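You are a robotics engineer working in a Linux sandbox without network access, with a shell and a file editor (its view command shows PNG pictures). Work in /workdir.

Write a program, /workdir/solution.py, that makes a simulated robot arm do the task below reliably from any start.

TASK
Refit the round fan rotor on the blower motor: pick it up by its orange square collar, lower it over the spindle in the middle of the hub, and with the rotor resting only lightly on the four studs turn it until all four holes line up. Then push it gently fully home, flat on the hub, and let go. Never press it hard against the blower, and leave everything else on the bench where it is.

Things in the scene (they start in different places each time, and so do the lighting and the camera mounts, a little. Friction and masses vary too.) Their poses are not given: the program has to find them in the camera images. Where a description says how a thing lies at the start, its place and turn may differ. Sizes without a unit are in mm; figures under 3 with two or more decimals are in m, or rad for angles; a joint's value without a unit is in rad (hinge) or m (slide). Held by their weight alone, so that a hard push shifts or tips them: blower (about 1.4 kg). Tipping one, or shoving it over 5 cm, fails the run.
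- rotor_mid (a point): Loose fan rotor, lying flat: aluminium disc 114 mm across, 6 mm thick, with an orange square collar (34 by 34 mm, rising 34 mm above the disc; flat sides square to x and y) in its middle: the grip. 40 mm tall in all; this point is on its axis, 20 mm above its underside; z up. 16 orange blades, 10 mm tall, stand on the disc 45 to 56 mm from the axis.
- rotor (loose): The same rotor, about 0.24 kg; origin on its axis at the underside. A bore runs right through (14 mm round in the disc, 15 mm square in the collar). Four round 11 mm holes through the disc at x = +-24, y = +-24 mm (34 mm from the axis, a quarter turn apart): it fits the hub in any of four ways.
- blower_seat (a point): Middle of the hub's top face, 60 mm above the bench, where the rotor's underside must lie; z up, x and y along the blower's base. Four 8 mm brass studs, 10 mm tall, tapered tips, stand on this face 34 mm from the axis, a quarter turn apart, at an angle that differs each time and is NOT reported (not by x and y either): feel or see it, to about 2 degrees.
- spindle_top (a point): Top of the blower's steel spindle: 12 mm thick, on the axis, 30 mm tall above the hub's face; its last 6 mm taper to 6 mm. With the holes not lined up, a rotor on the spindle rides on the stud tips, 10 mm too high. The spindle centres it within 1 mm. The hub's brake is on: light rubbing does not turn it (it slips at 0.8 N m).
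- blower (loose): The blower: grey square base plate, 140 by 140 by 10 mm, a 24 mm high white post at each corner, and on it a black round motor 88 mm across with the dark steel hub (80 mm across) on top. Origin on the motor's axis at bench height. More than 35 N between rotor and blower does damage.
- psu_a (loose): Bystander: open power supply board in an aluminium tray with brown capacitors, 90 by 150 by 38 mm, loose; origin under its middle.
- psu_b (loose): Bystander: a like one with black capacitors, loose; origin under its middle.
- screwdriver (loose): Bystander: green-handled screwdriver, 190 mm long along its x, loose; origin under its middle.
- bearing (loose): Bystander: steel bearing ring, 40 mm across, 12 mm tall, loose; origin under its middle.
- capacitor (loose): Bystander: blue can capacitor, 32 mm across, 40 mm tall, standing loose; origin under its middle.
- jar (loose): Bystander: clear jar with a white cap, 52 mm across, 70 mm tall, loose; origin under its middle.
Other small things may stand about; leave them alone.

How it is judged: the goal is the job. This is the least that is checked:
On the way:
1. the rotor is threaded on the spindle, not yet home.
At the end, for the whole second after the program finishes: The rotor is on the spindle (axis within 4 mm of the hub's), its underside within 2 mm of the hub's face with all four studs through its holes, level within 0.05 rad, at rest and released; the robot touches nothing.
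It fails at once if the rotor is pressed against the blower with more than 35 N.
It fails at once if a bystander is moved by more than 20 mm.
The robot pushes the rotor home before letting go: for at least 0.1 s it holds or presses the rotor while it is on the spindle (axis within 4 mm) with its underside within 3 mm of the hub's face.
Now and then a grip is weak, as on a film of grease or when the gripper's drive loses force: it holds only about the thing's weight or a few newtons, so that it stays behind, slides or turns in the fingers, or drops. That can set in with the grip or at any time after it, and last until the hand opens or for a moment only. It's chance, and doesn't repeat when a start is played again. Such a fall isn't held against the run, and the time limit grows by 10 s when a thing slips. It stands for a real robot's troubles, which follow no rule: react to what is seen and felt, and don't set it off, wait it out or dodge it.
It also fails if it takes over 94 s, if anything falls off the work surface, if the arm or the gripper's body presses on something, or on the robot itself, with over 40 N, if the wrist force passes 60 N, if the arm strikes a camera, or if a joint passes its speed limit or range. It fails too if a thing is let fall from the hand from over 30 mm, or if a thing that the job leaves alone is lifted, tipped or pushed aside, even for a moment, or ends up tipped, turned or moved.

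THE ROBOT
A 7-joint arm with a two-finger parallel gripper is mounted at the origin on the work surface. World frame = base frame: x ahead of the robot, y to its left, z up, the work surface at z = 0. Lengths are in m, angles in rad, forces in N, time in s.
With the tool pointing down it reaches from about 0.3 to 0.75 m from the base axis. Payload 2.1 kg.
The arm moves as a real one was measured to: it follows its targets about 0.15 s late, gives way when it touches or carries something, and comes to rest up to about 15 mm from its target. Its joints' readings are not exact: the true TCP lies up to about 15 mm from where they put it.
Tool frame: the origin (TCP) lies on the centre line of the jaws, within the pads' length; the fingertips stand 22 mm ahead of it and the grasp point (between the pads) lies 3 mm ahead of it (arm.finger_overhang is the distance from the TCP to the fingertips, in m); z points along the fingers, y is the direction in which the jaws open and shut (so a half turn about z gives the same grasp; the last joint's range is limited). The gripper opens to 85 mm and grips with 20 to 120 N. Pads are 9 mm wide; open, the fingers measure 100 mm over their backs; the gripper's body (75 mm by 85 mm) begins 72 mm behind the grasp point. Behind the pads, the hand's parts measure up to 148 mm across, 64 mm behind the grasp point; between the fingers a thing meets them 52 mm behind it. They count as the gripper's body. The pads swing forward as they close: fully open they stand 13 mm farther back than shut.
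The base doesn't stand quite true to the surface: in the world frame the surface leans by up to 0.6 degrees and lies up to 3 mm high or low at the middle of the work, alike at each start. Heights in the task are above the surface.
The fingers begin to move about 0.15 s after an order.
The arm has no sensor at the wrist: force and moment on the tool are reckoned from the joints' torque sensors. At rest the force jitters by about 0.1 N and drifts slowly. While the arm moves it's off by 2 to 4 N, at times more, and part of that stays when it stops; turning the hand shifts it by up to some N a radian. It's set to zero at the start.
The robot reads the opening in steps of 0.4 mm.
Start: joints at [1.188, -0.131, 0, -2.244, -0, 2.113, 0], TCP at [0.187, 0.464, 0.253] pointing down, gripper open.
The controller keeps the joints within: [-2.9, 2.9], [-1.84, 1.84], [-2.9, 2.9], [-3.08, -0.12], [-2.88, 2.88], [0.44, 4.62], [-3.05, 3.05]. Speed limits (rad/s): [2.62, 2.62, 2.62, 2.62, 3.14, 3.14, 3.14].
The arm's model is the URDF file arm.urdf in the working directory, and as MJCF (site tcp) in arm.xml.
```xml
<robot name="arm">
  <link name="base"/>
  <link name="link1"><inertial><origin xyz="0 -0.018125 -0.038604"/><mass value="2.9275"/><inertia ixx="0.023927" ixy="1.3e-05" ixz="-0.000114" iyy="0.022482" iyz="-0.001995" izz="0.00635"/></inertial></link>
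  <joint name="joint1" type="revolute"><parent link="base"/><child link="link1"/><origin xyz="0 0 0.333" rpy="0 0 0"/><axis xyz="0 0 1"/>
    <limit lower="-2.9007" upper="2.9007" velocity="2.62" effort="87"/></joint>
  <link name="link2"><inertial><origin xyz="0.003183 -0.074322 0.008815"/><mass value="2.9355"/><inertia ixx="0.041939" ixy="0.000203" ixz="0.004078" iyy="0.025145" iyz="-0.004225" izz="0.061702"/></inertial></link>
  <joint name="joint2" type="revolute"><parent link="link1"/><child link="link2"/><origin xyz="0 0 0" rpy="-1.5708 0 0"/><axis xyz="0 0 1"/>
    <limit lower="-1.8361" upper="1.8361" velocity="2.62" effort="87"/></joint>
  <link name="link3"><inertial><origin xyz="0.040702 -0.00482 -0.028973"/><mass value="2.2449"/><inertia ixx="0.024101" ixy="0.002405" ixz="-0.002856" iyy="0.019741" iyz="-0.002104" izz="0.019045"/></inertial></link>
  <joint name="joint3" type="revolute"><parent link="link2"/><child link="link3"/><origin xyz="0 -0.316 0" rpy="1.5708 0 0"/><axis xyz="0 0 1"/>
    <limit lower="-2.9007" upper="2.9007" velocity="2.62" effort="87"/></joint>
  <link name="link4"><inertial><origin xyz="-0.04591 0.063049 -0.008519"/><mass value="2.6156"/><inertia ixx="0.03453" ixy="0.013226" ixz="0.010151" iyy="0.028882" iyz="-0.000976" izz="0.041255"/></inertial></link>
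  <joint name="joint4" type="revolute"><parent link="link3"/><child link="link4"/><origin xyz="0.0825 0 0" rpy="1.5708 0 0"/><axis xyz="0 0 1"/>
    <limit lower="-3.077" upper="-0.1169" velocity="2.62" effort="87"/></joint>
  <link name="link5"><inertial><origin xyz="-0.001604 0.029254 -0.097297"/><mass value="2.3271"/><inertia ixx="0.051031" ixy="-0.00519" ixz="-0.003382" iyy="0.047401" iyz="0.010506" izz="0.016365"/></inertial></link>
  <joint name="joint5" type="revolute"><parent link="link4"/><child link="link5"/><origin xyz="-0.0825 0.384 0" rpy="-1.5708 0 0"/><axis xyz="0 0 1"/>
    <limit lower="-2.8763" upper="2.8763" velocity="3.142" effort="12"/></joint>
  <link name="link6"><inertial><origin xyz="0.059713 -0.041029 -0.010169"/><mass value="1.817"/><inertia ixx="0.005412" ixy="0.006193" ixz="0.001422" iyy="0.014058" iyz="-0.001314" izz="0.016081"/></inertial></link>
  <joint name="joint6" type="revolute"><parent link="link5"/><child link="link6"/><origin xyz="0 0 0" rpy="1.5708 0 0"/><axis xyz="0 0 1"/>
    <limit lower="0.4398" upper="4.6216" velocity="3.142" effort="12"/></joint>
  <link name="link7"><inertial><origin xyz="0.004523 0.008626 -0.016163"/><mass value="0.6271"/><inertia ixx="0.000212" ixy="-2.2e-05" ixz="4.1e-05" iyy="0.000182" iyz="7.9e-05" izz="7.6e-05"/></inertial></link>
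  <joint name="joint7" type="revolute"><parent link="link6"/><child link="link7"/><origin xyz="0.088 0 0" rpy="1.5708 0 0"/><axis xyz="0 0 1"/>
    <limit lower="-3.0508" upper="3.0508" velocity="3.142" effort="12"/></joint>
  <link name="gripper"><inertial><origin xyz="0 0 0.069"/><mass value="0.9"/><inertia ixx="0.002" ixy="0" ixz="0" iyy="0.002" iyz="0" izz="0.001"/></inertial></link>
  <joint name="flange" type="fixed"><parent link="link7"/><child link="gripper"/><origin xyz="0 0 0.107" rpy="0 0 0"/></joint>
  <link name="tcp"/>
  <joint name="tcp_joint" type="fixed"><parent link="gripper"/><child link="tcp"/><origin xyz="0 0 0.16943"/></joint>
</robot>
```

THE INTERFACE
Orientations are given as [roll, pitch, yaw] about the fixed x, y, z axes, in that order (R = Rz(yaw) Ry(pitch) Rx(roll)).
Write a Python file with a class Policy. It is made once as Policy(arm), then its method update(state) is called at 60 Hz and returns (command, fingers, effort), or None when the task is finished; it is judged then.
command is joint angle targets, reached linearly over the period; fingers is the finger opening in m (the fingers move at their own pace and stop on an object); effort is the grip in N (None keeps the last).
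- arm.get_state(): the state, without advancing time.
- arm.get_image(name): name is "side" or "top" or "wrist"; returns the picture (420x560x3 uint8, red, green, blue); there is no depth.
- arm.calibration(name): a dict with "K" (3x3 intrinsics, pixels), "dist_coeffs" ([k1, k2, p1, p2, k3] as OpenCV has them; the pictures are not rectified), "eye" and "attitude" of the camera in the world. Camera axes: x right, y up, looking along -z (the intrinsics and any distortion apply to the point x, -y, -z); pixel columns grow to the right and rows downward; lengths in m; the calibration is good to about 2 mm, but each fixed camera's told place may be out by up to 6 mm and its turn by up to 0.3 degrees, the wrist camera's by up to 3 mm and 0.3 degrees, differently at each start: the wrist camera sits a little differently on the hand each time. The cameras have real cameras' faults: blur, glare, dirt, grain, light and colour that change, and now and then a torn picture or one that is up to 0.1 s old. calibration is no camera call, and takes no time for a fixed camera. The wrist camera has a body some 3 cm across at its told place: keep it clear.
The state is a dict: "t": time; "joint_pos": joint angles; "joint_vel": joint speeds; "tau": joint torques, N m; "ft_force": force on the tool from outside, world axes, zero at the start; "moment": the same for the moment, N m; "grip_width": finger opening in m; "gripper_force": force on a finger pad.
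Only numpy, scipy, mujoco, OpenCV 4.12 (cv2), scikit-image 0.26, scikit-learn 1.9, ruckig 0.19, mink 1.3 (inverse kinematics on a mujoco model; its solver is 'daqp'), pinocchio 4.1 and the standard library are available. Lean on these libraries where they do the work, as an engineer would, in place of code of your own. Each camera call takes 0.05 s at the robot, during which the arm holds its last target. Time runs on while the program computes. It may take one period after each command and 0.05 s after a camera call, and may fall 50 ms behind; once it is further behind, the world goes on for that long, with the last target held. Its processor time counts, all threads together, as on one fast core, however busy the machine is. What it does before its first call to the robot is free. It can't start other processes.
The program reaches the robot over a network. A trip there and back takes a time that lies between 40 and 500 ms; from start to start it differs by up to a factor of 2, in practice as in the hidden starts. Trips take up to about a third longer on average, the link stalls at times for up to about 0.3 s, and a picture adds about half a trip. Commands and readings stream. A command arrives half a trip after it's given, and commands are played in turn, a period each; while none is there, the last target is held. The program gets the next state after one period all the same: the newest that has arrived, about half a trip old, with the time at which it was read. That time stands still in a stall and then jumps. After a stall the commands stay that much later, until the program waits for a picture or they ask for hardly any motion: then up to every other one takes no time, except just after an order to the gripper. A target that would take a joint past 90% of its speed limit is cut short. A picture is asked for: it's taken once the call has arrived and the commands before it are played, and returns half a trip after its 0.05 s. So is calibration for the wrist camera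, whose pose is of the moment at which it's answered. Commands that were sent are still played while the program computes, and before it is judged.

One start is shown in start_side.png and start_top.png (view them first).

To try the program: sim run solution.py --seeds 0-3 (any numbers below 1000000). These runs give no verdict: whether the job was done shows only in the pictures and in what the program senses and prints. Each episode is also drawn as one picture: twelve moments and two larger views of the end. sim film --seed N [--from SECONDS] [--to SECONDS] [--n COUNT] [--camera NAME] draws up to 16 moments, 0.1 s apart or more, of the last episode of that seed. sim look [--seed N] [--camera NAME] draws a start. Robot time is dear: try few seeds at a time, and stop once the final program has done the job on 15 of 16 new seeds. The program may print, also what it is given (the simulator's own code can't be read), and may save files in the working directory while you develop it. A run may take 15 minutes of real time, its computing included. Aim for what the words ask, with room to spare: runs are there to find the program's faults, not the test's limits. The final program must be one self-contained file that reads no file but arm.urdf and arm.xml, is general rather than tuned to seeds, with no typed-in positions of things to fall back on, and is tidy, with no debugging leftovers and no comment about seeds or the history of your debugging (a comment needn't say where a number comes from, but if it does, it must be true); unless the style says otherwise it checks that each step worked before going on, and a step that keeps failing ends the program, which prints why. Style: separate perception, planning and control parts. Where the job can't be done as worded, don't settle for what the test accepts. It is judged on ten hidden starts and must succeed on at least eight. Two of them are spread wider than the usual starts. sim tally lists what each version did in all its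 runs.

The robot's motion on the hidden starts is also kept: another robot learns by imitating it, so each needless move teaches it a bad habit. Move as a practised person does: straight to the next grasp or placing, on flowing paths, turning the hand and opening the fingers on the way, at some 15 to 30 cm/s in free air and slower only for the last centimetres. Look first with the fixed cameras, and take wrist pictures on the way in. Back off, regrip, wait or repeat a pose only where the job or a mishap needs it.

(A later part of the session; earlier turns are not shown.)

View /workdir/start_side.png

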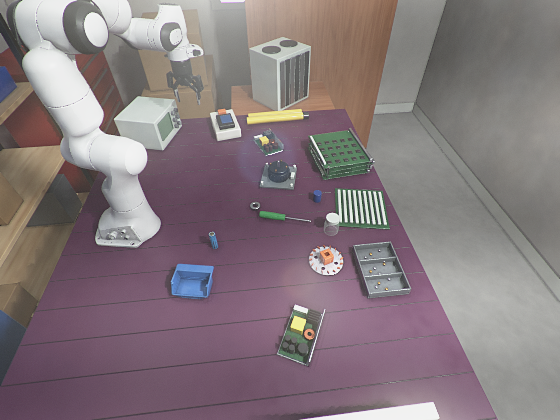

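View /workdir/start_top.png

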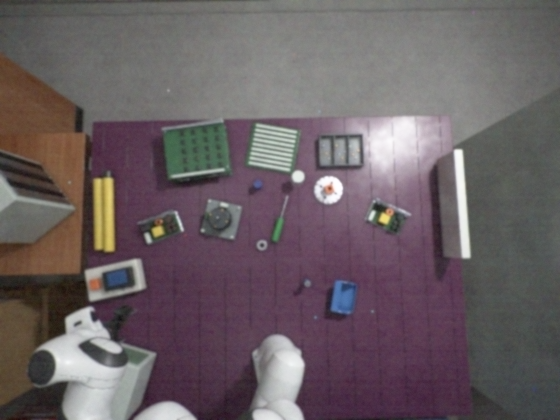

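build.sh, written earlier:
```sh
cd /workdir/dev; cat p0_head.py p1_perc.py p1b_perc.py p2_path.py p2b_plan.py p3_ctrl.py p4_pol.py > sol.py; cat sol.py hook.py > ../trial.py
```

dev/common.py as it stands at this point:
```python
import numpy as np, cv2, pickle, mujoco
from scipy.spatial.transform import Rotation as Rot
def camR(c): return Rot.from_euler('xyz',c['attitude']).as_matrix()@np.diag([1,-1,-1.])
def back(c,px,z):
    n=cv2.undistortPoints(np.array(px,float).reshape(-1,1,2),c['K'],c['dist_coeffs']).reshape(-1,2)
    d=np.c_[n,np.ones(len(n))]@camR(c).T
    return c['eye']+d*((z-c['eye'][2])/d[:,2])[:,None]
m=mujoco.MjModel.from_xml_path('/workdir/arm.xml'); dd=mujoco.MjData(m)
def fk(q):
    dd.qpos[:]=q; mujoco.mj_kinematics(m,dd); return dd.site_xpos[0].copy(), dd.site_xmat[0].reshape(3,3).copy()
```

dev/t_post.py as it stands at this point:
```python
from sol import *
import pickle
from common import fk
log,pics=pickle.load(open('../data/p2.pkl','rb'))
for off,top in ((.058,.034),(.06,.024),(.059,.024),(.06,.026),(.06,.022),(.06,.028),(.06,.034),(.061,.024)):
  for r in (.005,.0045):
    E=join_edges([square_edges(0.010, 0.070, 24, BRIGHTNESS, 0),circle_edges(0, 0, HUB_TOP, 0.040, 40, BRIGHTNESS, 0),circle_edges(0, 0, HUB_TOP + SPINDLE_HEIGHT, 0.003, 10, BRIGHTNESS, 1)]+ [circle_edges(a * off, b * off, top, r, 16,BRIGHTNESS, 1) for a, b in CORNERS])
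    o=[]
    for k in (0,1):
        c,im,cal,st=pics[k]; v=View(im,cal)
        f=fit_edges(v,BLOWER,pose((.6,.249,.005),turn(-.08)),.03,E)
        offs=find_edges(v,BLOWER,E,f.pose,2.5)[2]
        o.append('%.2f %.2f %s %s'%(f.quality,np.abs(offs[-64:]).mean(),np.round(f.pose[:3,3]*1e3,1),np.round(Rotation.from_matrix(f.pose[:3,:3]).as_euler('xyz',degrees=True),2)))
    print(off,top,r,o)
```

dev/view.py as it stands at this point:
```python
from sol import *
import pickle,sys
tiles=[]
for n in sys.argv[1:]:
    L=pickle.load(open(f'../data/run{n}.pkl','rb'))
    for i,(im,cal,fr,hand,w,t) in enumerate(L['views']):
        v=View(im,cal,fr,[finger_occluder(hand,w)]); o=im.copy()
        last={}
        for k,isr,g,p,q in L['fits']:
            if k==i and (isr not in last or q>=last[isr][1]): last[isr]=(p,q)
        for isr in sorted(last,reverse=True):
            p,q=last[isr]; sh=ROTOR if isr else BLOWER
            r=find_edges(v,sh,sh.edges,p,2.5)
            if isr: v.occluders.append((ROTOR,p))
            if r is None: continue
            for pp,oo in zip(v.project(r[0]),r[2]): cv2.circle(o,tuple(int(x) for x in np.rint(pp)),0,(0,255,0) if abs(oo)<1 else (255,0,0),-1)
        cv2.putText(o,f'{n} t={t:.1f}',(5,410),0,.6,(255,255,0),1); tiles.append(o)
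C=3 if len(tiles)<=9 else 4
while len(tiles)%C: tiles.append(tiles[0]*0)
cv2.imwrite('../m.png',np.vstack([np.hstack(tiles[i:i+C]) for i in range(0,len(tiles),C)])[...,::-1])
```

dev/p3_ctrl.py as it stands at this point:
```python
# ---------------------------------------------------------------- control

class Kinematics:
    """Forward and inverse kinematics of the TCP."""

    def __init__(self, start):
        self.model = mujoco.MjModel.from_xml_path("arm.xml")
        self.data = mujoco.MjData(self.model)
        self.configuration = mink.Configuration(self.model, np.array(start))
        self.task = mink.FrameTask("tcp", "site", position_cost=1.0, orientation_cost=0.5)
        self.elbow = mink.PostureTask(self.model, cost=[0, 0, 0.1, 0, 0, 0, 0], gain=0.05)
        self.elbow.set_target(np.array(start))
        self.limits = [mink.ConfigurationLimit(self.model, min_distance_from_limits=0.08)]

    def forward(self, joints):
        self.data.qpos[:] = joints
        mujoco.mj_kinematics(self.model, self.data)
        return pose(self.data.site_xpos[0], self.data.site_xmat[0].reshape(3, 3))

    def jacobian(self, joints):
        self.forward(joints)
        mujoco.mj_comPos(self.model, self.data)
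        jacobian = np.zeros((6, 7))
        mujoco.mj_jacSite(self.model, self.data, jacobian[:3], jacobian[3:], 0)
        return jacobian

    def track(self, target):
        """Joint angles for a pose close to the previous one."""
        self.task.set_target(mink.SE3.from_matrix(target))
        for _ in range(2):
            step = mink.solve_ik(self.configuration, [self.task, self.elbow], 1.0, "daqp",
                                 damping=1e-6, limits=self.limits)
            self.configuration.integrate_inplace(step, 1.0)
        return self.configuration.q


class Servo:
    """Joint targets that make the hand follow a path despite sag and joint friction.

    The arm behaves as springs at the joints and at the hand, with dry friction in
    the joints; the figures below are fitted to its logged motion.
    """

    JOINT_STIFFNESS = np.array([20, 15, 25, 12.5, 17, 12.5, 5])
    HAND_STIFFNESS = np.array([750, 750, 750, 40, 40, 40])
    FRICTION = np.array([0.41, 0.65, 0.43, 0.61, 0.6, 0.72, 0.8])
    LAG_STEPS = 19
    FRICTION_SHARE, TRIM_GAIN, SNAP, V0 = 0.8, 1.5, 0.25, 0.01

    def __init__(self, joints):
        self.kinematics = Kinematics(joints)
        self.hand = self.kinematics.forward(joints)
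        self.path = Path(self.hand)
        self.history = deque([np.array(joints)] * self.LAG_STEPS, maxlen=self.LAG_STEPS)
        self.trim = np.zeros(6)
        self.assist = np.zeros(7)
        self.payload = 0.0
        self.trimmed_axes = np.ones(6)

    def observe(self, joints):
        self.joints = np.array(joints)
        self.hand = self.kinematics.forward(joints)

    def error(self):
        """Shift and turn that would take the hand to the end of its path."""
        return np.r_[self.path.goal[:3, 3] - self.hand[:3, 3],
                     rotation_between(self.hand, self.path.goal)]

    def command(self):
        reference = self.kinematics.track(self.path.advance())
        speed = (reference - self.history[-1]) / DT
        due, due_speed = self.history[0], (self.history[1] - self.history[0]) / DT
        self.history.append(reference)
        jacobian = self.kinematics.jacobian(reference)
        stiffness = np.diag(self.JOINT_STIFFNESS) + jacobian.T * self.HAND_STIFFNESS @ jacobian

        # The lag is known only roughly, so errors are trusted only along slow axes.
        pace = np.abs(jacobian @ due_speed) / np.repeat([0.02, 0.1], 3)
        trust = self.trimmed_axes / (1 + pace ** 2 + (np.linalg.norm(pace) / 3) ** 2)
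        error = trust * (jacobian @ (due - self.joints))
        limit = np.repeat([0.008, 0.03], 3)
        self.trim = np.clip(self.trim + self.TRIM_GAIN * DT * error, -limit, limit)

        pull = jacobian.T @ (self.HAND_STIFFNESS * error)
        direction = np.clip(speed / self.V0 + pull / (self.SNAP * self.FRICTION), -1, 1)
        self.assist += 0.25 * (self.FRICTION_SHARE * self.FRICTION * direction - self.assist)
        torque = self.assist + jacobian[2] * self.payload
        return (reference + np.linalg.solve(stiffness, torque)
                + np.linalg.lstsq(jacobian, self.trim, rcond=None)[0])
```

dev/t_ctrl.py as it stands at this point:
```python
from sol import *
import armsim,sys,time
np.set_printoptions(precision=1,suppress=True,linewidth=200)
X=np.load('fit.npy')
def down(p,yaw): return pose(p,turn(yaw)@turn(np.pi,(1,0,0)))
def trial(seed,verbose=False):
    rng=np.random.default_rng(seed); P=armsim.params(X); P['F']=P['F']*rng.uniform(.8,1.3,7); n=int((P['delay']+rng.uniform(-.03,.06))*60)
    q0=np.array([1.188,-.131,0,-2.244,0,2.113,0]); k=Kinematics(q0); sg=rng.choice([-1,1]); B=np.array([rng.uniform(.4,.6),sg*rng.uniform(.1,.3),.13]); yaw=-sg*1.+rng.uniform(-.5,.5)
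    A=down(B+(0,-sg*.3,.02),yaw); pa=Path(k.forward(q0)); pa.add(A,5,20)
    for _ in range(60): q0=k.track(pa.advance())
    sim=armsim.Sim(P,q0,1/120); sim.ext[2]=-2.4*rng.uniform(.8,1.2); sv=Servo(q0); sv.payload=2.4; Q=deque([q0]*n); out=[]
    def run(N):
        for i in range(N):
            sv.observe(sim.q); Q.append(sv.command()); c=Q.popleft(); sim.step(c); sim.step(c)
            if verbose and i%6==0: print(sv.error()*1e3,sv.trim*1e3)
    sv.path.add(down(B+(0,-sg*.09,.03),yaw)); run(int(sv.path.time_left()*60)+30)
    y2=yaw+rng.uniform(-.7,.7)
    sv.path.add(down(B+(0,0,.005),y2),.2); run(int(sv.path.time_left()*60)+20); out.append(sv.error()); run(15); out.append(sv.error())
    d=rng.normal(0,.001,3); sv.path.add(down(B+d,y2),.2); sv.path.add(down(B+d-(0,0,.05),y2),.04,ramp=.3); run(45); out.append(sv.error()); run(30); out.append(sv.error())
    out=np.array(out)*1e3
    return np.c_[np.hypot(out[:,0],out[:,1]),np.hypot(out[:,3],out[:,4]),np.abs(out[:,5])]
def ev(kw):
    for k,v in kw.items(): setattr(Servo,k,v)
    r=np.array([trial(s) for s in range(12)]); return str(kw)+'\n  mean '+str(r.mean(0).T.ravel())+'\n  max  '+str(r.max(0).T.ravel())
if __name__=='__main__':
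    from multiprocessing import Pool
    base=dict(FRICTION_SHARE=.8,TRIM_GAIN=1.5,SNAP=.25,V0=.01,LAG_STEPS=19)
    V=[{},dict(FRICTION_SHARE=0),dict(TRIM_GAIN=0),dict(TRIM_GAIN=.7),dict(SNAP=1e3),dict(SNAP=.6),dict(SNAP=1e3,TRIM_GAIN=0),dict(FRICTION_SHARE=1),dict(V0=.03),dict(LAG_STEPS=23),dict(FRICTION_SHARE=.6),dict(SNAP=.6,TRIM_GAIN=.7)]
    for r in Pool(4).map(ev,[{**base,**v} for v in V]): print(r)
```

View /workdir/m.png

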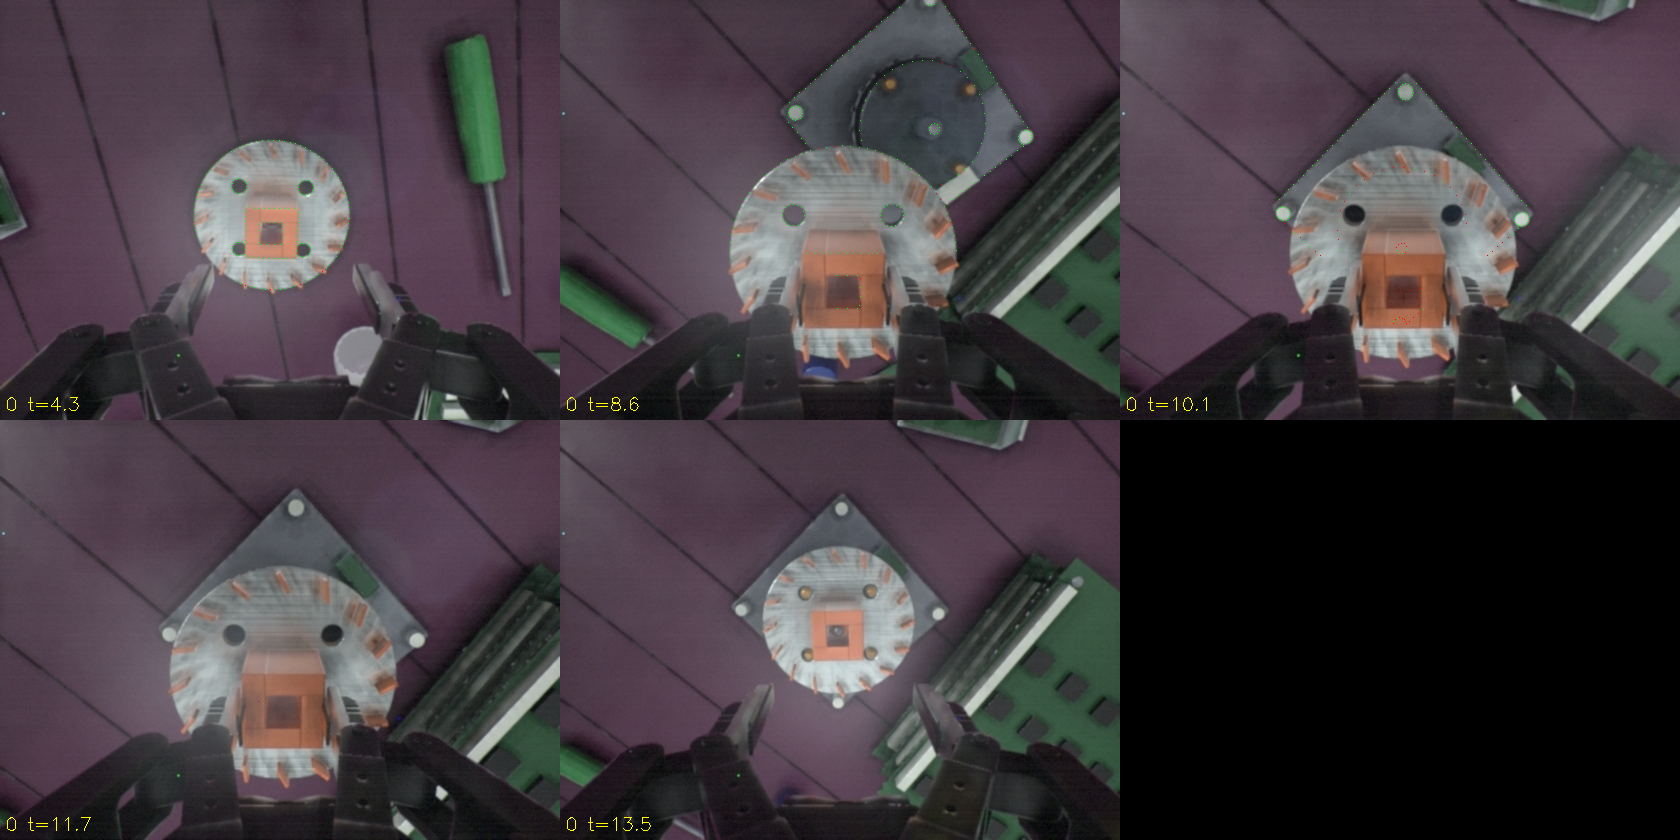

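```bash
cd /workdir/dev; cat > fit2.py <<'E'
import numpy as np, mujoco, pickle, sys
np.set_printoptions(precision=3,suppress=True,linewidth=200)
m=mujoco.MjModel.from_xml_path('/workdir/arm.xml'); d=mujoco.MjData(m); dt=1/120
def terms(q,v):
    d.qpos[:]=q; d.qvel[:]=0; mujoco.mj_forward(m,d); g=d.qfrc_bias.copy()
    J=np.zeros((6,7)); mujoco.mj_jacSite(m,d,J[:3],J[3:],0); z=d.site_xmat[0].reshape(3,3)[:,2].copy()
    M=np.zeros((7,7))
    try: mujoco.mj_fullM(m,M,d.qM)
    except Exception: mujoco.mj_fullM(m,d,M)
    return M,J,np.cross(J[3:].T,z).T,g
def segments(log,tmax=1e9):
    log=[l for l in log if l[0]['t']<tmax]
    t=np.array([l[0]['t'] for l in log]); Q=np.array([l[0]['joint_pos'] for l in log]); C=np.array([l[1] for l in log]); G=np.array([l[0]['gripper_force']>5 for l in log])
    n=np.arange(len(t)); r=t-n/60; 
    rs=np.array([r[i:i+12].max() for i in n]); rp=np.array([r[max(i-20,0):i+1].max() for i in n])
    br=[0]+[i for i in n[1:] if r[i]-rp[i-1]>.1]+[len(t)]
    tc=n/60.
    for a,b in zip(br[:-1],br[1:]): tc[a:b]+=np.median(r[a:b])
    T=np.arange(t[0],t[-1],dt); I=lambda A,tt:np.array([np.interp(T,tt,A[:,j]) for j in range(7)]).T
    Qm=I(Q,t); z=np.interp(T,t,[l[0]['joint_pos'][0] for l in log])
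    tr=[terms(q,None) for q in Qm]
    hz=[]
    for q in Qm: d.qpos[:]=q; mujoco.mj_kinematics(m,d); hz.append(d.site_xpos[0,2])
    hold=(np.interp(T,t,G)>.5); z0=np.array(hz)[np.argmax(hold)]
    hold=hold&(np.array(hz)>z0+.002)
    return dict(T=T,Q=Qm,C=C,tc=tc,tr=tr,hold=hold)
NAMES=dict(Kq=[20,15,25,12.5,17,12.5,5],Kx=[750,40],Dq=[3,4.6,3.9,3.9,2.3,1.5,.8],Dx=[58,5.6],F=[.41,.65,.43,.61,.6,.72,.8],filt=[.04],arm=[.1]*7,load=[.003])
X0=np.concatenate([np.array(v,float) for v in NAMES.values()]); NP=len(X0)
def unpack(x):
    e=X0*np.exp(x[:,:NP]); P={}; i=0
    for k,v in NAMES.items(): P[k]=e[:,i:i+len(v)]; i+=len(v)
    P['off']=x[:,NP]*.1; P['grav']=x[:,NP+1:NP+8]*.1; P['gs']=x[:,NP+8]*.01; P['delay']=.16+.05*x[:,NP+9:]
    return P
def simulate(x,S,si):
    P=unpack(x); B=len(x); T=S['T']
    Cd=np.array([[np.interp(T,S['tc']+dl,S['C'][:,j]) for j in range(7)] for dl in P['delay'][:,si]]).transpose(2,0,1)
    q=np.tile(S['Q'][0],(B,1)); c=Cd[0].copy(); v=np.zeros((B,7)); f=np.zeros((B,7)); out=[]; E=np.eye(7)
    Kx=np.repeat(P['Kx'],3,1); Dx=np.repeat(P['Dx'],3,1); al=1-np.exp(-dt/P['filt'])
    for k,(M,J,Jz,g) in enumerate(S['tr']):
        out.append(q); c=c+al*(Cd[k]-c)
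        Jb=np.tile(J,(B,1,1)); Jb[:,:3]-=P['off'][:,None,None]*Jz; Jt=Jb.transpose(0,2,1)
        K=P['Kq'][:,None]*E+(Jt*Kx[:,None])@Jb; D=P['Dq'][:,None]*E+(Jt*Dx[:,None])@Jb; Mb=M+P['arm'][:,None]*E
        A=np.linalg.inv(Mb+dt*D)
        tau=(K@(c-q)[...,None])[...,0]-2.4*S['hold'][k]*J[2]+P['grav']+P['gs'][:,None]*g
        v=(A@((Mb@v[...,None])[...,0]+dt*(tau+f))[...,None])[...,0]; A=A*dt; F=P['F']+P['load']*np.abs(g)
        for _ in range(3):
            for i in range(7):
                n=np.clip(f[:,i]-v[:,i]/A[:,i,i],-F[:,i],F[:,i]); v=v+A[:,:,i]*(n-f[:,i])[:,None]; f[:,i]=n
        q=q+v*dt
    e=np.array(out)-S['Q'][:,None]
    J=np.array([t[1] for t in S['tr']]); ec=np.einsum('tij,tbj->tbi',J,e)
    sp=np.linalg.norm(np.einsum('tij,tj->ti',J[:,:3],np.gradient(S['Q'],dt,axis=0)),axis=1)
    w=1/np.sqrt(1+(sp/.1)**2)
    return (np.concatenate([e*.3,ec[...,:3],ec[...,3:]*.2],2)*1e3*w[:,None,None])[::4].transpose(1,0,2)
def job(a): return simulate(a[0],SS[a[1]],a[1])
if __name__=='__main__':
    SS=[segments(pickle.load(open('../data/p2.pkl','rb'))[0])]
    for a in sys.argv[1:]:
        n,tm=a.split(':'); SS.append(segments(pickle.load(open(f'../data/run{n}.pkl','rb'))['log'],float(tm)))
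    from multiprocessing import Pool
    pool=Pool(4); N=NP+9+len(SS); x=np.zeros(N); lam=3.
    try: o=np.load('fit2.npy'); x[:min(len(o),N)]=o[:N]
    except Exception: pass
    def res(X): r=pool.map(job,[(X,i) for i in range(len(SS))]); return np.concatenate([a.reshape(len(X),-1) for a in r]+[X*lam],1),r
    for it in range(12):
        h=.04; R,_=res(np.vstack([x,x+h*np.eye(N),x-h*np.eye(N)])); r=R[0]; Jm=((R[1:N+1]-R[N+1:])/(2*h)).T
        H=Jm.T@Jm; cand=np.array([x]+[x-np.linalg.solve(H+mu*np.eye(N),Jm.T@r) for mu in (1,10,100,1e3,1e4)])
        R,rr=res(cand); c=(R**2).sum(1); x=cand[c.argmin()]; print(it,c.min())
        if c.argmin()==0: break
    for k,v in unpack(x[None]).items(): print(k,v[0])
    for a in rr: print(a[c.argmin()].std(0))
    np.save('fit2.npy',x)
E
time OMP_NUM_THREADS=1 python3 fit2.py 0:10.85
```

```text
0 5069.127670277629
1 1842.705038140095
2 1267.1318713419282
3 1190.1583948408138
4 1182.7014267894717
5 1172.1448335186424
6 1170.6453527230365
7 1170.580438841035
8 1170.524783128512
9 1170.5247056962223
10 1170.5247056962223
Kq [27.269 25.017 66.374 20.064 27.905 25.555 12.322]
Kx [715.104  13.348]
Dq [5.38  7.135 5.204 5.616 3.484 2.206 1.258]
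Dx [47.335  2.3  ]
F [0.682 0.785 0.847 0.733 0.672 0.894 0.516]
filt [0.023]
arm [0.062 0.041 0.099 0.049 0.089 0.074 0.05 ]
load [0.004]
off 0.16971265164405014
grav [ 0.073  0.176 -0.03   0.14  -0.12   0.173 -0.069]
gs -0.030867938173668907
delay [0.187 0.192]
[0.183 0.256 0.159 0.276 0.    0.132 0.091 0.262 0.302 0.193 0.032 0.063 0.095]
[0.403 0.448 0.215 0.465 0.28  0.286 0.513 0.429 0.654 0.538 0.195 0.18  0.228]

real	0m20.425s
user	0m35.348s
sys	0m0.886s
```

```bash
cd /workdir/dev; sed -i 's/^NAMES=.*/NAMES=dict(Kq=[35,28,50,23,33,25,11],Kx=[750,14],Dq=[4.5,6.5,5,5.3,3.2,2.1,1.1],Dx=[42,2.1],F=[.75,.85,.8,.8,.7,.9,.5],filt=[.025],arm=[.06]*7,load=[.004])/' fit2.py; python3 -c "
import numpy as np; x=np.zeros(45); x[34]=1.69; x[43:]=.55; np.save('fit2.npy',x)"; OMP_NUM_THREADS=1 python3 fit2.py 0:10.85 | tail -15
```

```text
5 1072.573570411842
Kq [31.47  26.916 69.86  20.617 32.516 26.189 12.032]
Kx [713.305  12.809]
Dq [5.964 7.404 5.292 5.67  5.149 2.225 1.202]
Dx [45.359  2.194]
F [0.734 0.775 0.904 0.738 0.731 0.902 0.499]
filt [0.02]
arm [0.046 0.033 0.06  0.038 0.057 0.064 0.041]
load [0.005]
off 0.1673787475327458
grav [ 0.072  0.179 -0.039  0.152 -0.125  0.178 -0.068]
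gs -0.031026274897222737
delay [0.192 0.197]
[0.18  0.242 0.157 0.267 0.    0.133 0.092 0.243 0.286 0.18  0.029 0.057 0.091]
[0.397 0.443 0.201 0.465 0.267 0.292 0.51  0.431 0.655 0.517 0.191 0.18  0.237]
```

```bash
cd /workdir/dev; python3 - <<'E'
s=open('p3_ctrl.py').read()
a=s.index('    def jacobian'); b=s.index('    def track')
s=s[:a]+'''    def dynamics(self, joints):
        """The Jacobians of the TCP and of the flange, and the joint-space inertia."""
        hand = self.forward(joints)
        mujoco.mj_fwdPosition(self.model, self.data)
        tcp, flange, inertia = np.zeros((6, 7)), np.zeros((6, 7)), np.zeros((7, 7))
        mujoco.mj_jacSite(self.model, self.data, tcp[:3], tcp[3:], 0)
        mujoco.mj_jacBody(self.model, self.data, flange[:3], flange[3:],
                          self.model.body("gripper").id)
        for row, axis in zip(inertia, np.eye(7)):
            mujoco.mj_mulM(self.model, self.data, row, axis)
        return tcp, flange, inertia

'''.replace("hand = self","self")+s[b:]
a=s.index('class Servo')
s=s[:a]+'''class Servo:
    """Joint targets that make the hand follow a path despite lag, sag and friction.

    The arm behaves as damped springs at the joints and at the flange, with dry
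    friction in the joints; the figures below are fitted to its logged motion.
    """

    JOINT_STIFFNESS = np.array([32, 27, 65, 21, 32, 26, 12])
    JOINT_DAMPING = np.array([5.8, 7.3, 5.3, 5.6, 4.0, 2.2, 1.2])
    FLANGE_STIFFNESS = np.repeat([715, 13], 3)
    FLANGE_DAMPING = np.repeat([45, 2.2], 3)
    FRICTION = np.array([0.73, 0.93, 0.88, 0.84, 0.73, 0.9, 0.5])
    LAG_STEPS = 14
    FRICTION_SHARE, TRIM_GAIN, SNAP, V0, DSH, MSH, PACE = 0.9, 1.0, 0.4, 0.01, 1.0, 1.0, 0.03

    def __init__(self, joints):
        self.kinematics = Kinematics(joints)
        self.observe(joints)
        self.path = Path(self.hand)
        self.history = deque([self.joints] * self.LAG_STEPS, maxlen=self.LAG_STEPS)
        self.trim = np.zeros(6)
        self.feed = np.zeros(7)
        self.payload = 0.0
        self.corrected_axes = np.ones(6)

    def observe(self, joints):
        self.joints = np.array(joints)
        self.hand = self.kinematics.forward(joints)

    def error(self):
        """Shift and turn that would take the hand to the end of its path."""
        return np.r_[self.path.goal[:3, 3] - self.hand[:3, 3],
                     rotation_between(self.hand, self.path.goal)]

    def command(self):
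        reference = self.kinematics.track(self.path.advance())
        speed = (reference - self.history[-1]) / DT
        acceleration = (speed - (self.history[-1] - self.history[-2]) / DT) / DT
        due, due_speed = self.history[0], (self.history[1] - self.history[0]) / DT
        self.history.append(reference)
        jacobian, flange, inertia = self.kinematics.dynamics(reference)
        stiffness = np.diag(self.JOINT_STIFFNESS) + flange.T * self.FLANGE_STIFFNESS @ flange
        damping = np.diag(self.JOINT_DAMPING) + flange.T * self.FLANGE_DAMPING @ flange

        # The lag is known only roughly, so errors are trusted only along slow axes.
        pace = np.abs(jacobian @ due_speed) / np.repeat([self.PACE, 5 * self.PACE], 3)
        trust = self.corrected_axes / (1 + pace ** 2 + (np.linalg.norm(pace) / 3) ** 2)
        error = np.linalg.lstsq(jacobian, trust * (jacobian @ (due - self.joints)), rcond=None)[0]
        limit = np.repeat([0.008, 0.03], 3)
        self.trim = np.clip(self.trim + self.TRIM_GAIN * DT * jacobian @ error, -limit, limit)

        direction = np.clip(speed / self.V0 + stiffness @ error / (self.SNAP * self.FRICTION), -1, 1)
        torque = (self.MSH * inertia @ np.clip(acceleration, -4, 4) + self.DSH * damping @ speed
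                  + self.FRICTION_SHARE * self.FRICTION * direction + jacobian[2] * self.payload)
        self.feed += 0.35 * (np.linalg.solve(stiffness, torque) - self.feed)
        return reference + self.feed + np.linalg.lstsq(jacobian, self.trim, rcond=None)[0]


'''
open('p3_ctrl.py','w').write(s)
s=open('t_ctrl.py').read()
s=s.replace("X=np.load('fit.npy')",'''import fit2
PP={k:v[0] for k,v in fit2.unpack(np.load('fit2.npy')[None]).items()}
class Sim:
    def __init__(s,q,rng):
        s.q=q.copy(); s.c=q.copy(); s.v=np.zeros(7); s.f=np.zeros(7); s.Fs=rng.uniform(.8,1.25,7); s.g=PP['grav']*rng.uniform(0,1.5)+rng.normal(0,.1,7); s.ext=np.zeros(6)
    def step(s,c):
        P=PP; dt=fit2.dt; M,J,Jz,g=fit2.terms(s.q,None); s.c+=(1-np.exp(-dt/P['filt']))*(c-s.c); Jb=J.copy(); Jb[:3]-=P['off']*Jz
        K=np.diag(P['Kq'])+Jb.T*np.repeat(P['Kx'],3)@Jb; D=np.diag(P['Dq'])+Jb.T*np.repeat(P['Dx'],3)@Jb; M=M+np.diag(P['arm'])
        A=np.linalg.inv(M+dt*D); f=s.f; v=A@(M@s.v+dt*(K@(s.c-s.q)+J.T@s.ext+s.g+P['gs']*g+f)); A*=dt; F=(P['F']+P['load']*abs(g))*s.Fs
        for _ in range(3):
            for i in range(7):
                n=min(max(f[i]-v[i]/A[i,i],-F[i]),F[i]); v+=A[:,i]*(n-f[i]); f[i]=n
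        s.v=v; s.q=s.q+v*dt
''').replace("P=armsim.params(X); P['F']=P['F']*rng.uniform(.8,1.3,7); n=int((P['delay']+rng.uniform(-.03,.06))*60)","n=int((.195+rng.uniform(-.04,.08))*60)").replace("armsim.Sim(P,q0,1/120)","Sim(q0,rng)")
s=s.replace("run(int(sv.path.time_left()*60)+20); out.append(sv.error()); run(15)","run(int(sv.path.time_left()*60)+n); out.append(sv.error()); run(15)").replace("rng.uniform(-.7,.7)","rng.uniform(-.05,.05)")
s=s.replace("run(45); out.append(sv.error()); run(30)","run(28+n); out.append(sv.error()); run(30)")
a=s.index("    base=dict"); b=s.index("    for r in Pool")
s=s[:a]+'''    base=dict(FRICTION_SHARE=.9,TRIM_GAIN=1.,SNAP=.4,V0=.01,DSH=1,MSH=1,PACE=.03)
    V=[{},dict(FRICTION_SHARE=1),dict(FRICTION_SHARE=.8),dict(TRIM_GAIN=0),dict(TRIM_GAIN=2),dict(SNAP=1e3),dict(SNAP=.2),dict(SNAP=1),dict(V0=.03),dict(V0=.004),dict(DSH=.8),dict(MSH=0),dict(PACE=.06),dict(PACE=.1,TRIM_GAIN=1.5),dict(PACE=.06,SNAP=1,TRIM_GAIN=1.5),dict(PACE=.015)]
'''+s[b:]
open('t_ctrl.py','w').write(s)
E
sh build.sh; OMP_NUM_THREADS=1 python3 t_ctrl.py
```

```text
{'FRICTION_SHARE': 0.9, 'TRIM_GAIN': 1.0, 'SNAP': 0.4, 'V0': 0.01, 'DSH': 1, 'MSH': 1, 'PACE': 0.03}
  mean [0.996 0.94  0.894 0.524 3.634 3.194 1.858 1.056 1.626 1.51  0.878 0.786]
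  max  [1.449 1.38  2.046 0.995 8.042 7.811 3.257 2.066 4.114 3.662 2.558 2.567]
{'FRICTION_SHARE': 1, 'TRIM_GAIN': 1.0, 'SNAP': 0.4, 'V0': 0.01, 'DSH': 1, 'MSH': 1, 'PACE': 0.03}
  mean [1.521 1.346 1.07  0.497 3.114 3.15  1.584 1.013 2.32  2.449 1.352 1.388]
  max  [2.129 2.058 2.225 0.972 5.943 5.785 2.693 1.694 6.048 4.948 3.569 3.62 ]
{'FRICTION_SHARE': 0.8, 'TRIM_GAIN': 1.0, 'SNAP': 0.4, 'V0': 0.01, 'DSH': 1, 'MSH': 1, 'PACE': 0.03}
  mean [0.892 0.875 0.794 0.615 4.749 4.51  2.403 1.355 1.326 0.95  0.878 1.119]
  max  [ 1.898  1.834  1.895  1.235 10.949 10.858  4.23   2.094  3.583  3.366  2.336  2.34 ]
{'FRICTION_SHARE': 0.9, 'TRIM_GAIN': 0, 'SNAP': 0.4, 'V0': 0.01, 'DSH': 1, 'MSH': 1, 'PACE': 0.03}
  mean [1.435 1.272 0.814 0.787 3.18  2.848 3.697 3.69  4.433 4.284 3.956 3.857]
  max  [2.026 1.878 1.599 1.618 5.945 5.848 7.704 6.624 8.005 6.926 6.691 6.308]
{'FRICTION_SHARE': 0.9, 'TRIM_GAIN': 2, 'SNAP': 0.4, 'V0': 0.01, 'DSH': 1, 'MSH': 1, 'PACE': 0.03}
  mean [1.018 1.016 1.025 0.507 5.493 4.62  1.908 1.459 2.86  1.933 1.765 1.859]
  max  [ 1.901  1.8    2.347  1.568 11.972 10.297  3.785  3.065  6.518  5.957  5.322  4.133]
{'FRICTION_SHARE': 0.9, 'TRIM_GAIN': 1.0, 'SNAP': 1000.0, 'V0': 0.01, 'DSH': 1, 'MSH': 1, 'PACE': 0.03}
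  mean [0.687 0.681 0.849 0.679 3.658 3.663 1.477 0.674 0.995 0.995 1.233 1.223]
  max  [1.256 1.253 2.019 1.627 9.417 9.422 2.765 1.166 3.029 2.924 2.734 2.733]
{'FRICTION_SHARE': 0.9, 'TRIM_GAIN': 1.0, 'SNAP': 0.2, 'V0': 0.01, 'DSH': 1, 'MSH': 1, 'PACE': 0.03}
  mean [1.049 0.952 0.926 0.438 3.33  2.955 1.757 1.243 1.661 1.62  0.799 0.964]
  max  [1.553 1.411 2.13  0.832 7.334 6.917 3.204 2.026 4.632 3.082 2.149 2.147]
{'FRICTION_SHARE': 0.9, 'TRIM_GAIN': 1.0, 'SNAP': 1, 'V0': 0.01, 'DSH': 1, 'MSH': 1, 'PACE': 0.03}
  mean [0.866 0.842 0.814 0.623 3.751 3.612 1.607 0.75  1.271 1.053 1.127 1.127]
  max  [1.349 1.316 2.009 1.6   9.744 9.747 2.838 1.446 3.865 3.72  2.216 2.224]
{'FRICTION_SHARE': 0.9, 'TRIM_GAIN': 1.0, 'SNAP': 0.4, 'V0': 0.03, 'DSH': 1, 'MSH': 1, 'PACE': 0.03}
  mean [1.    0.998 0.884 0.547 3.745 3.34  1.692 1.442 1.632 1.519 1.172 1.208]
  max  [1.497 1.254 2.274 0.928 8.88  8.405 3.251 2.193 4.168 3.848 3.385 3.37 ]
{'FRICTION_SHARE': 0.9, 'TRIM_GAIN': 1.0, 'SNAP': 0.4, 'V0': 0.004, 'DSH': 1, 'MSH': 1, 'PACE': 0.03}
  mean [0.983 0.914 0.88  0.628 3.612 3.205 1.836 0.977 1.614 1.475 1.004 0.879]
  max  [1.466 1.37  2.007 1.315 7.87  7.674 3.245 2.066 4.08  3.589 2.266 1.831]
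{'FRICTION_SHARE': 0.9, 'TRIM_GAIN': 1.0, 'SNAP': 0.4, 'V0': 0.01, 'DSH': 0.8, 'MSH': 1, 'PACE': 0.03}
  mean [0.908 0.887 0.648 0.566 3.232 3.137 1.915 1.086 0.943 0.92  0.799 0.87 ]
  max  [2.306 2.159 1.138 1.134 8.592 8.522 4.155 2.014 2.435 2.432 2.664 2.668]
{'FRICTION_SHARE': 0.9, 'TRIM_GAIN': 1.0, 'SNAP': 0.4, 'V0': 0.01, 'DSH': 1, 'MSH': 0, 'PACE': 0.03}
  mean [4.35  2.922 2.469 1.081 4.32  3.306 3.285 2.225 3.486 5.631 2.25  2.436]
  max  [ 4.938  4.66   4.099  2.417 10.948  6.145  5.078  3.37  10.038  9.084  4.847  4.427]
{'FRICTION_SHARE': 0.9, 'TRIM_GAIN': 1.0, 'SNAP': 0.4, 'V0': 0.01, 'DSH': 1, 'MSH': 1, 'PACE': 0.06}
  mean [1.197 1.3   0.857 0.527 3.619 3.17  1.667 1.074 1.408 1.858 1.12  1.074]
  max  [2.071 1.933 1.924 1.017 8.206 7.859 3.267 1.789 4.163 4.303 3.81  3.821]
{'FRICTION_SHARE': 0.9, 'TRIM_GAIN': 1.5, 'SNAP': 0.4, 'V0': 0.01, 'DSH': 1, 'MSH': 1, 'PACE': 0.1}
  mean [1.808 2.017 0.974 0.558 4.235 3.381 1.648 1.337 2.041 1.946 1.37  1.449]
  max  [3.212 3.302 2.149 0.898 9.634 8.229 2.558 2.812 5.747 5.041 3.738 4.519]
{'FRICTION_SHARE': 0.9, 'TRIM_GAIN': 1.5, 'SNAP': 1, 'V0': 0.01, 'DSH': 1, 'MSH': 1, 'PACE': 0.06}
  mean [1.128 1.366 0.896 0.698 5.369 5.104 1.675 1.817 3.317 2.361 1.703 1.816]
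  max  [ 1.928  1.962  2.366  1.365 15.464 15.43   3.586  4.142  7.062  5.855  3.58   4.621]
{'FRICTION_SHARE': 0.9, 'TRIM_GAIN': 1.0, 'SNAP': 0.4, 'V0': 0.01, 'DSH': 1, 'MSH': 1, 'PACE': 0.015}
  mean [0.911 0.807 0.978 0.733 3.547 3.193 2.012 1.353 1.746 1.568 1.481 1.41 ]
  max  [1.25  1.256 2.246 1.407 7.688 7.595 3.75  2.317 4.341 3.976 2.605 2.481]
```

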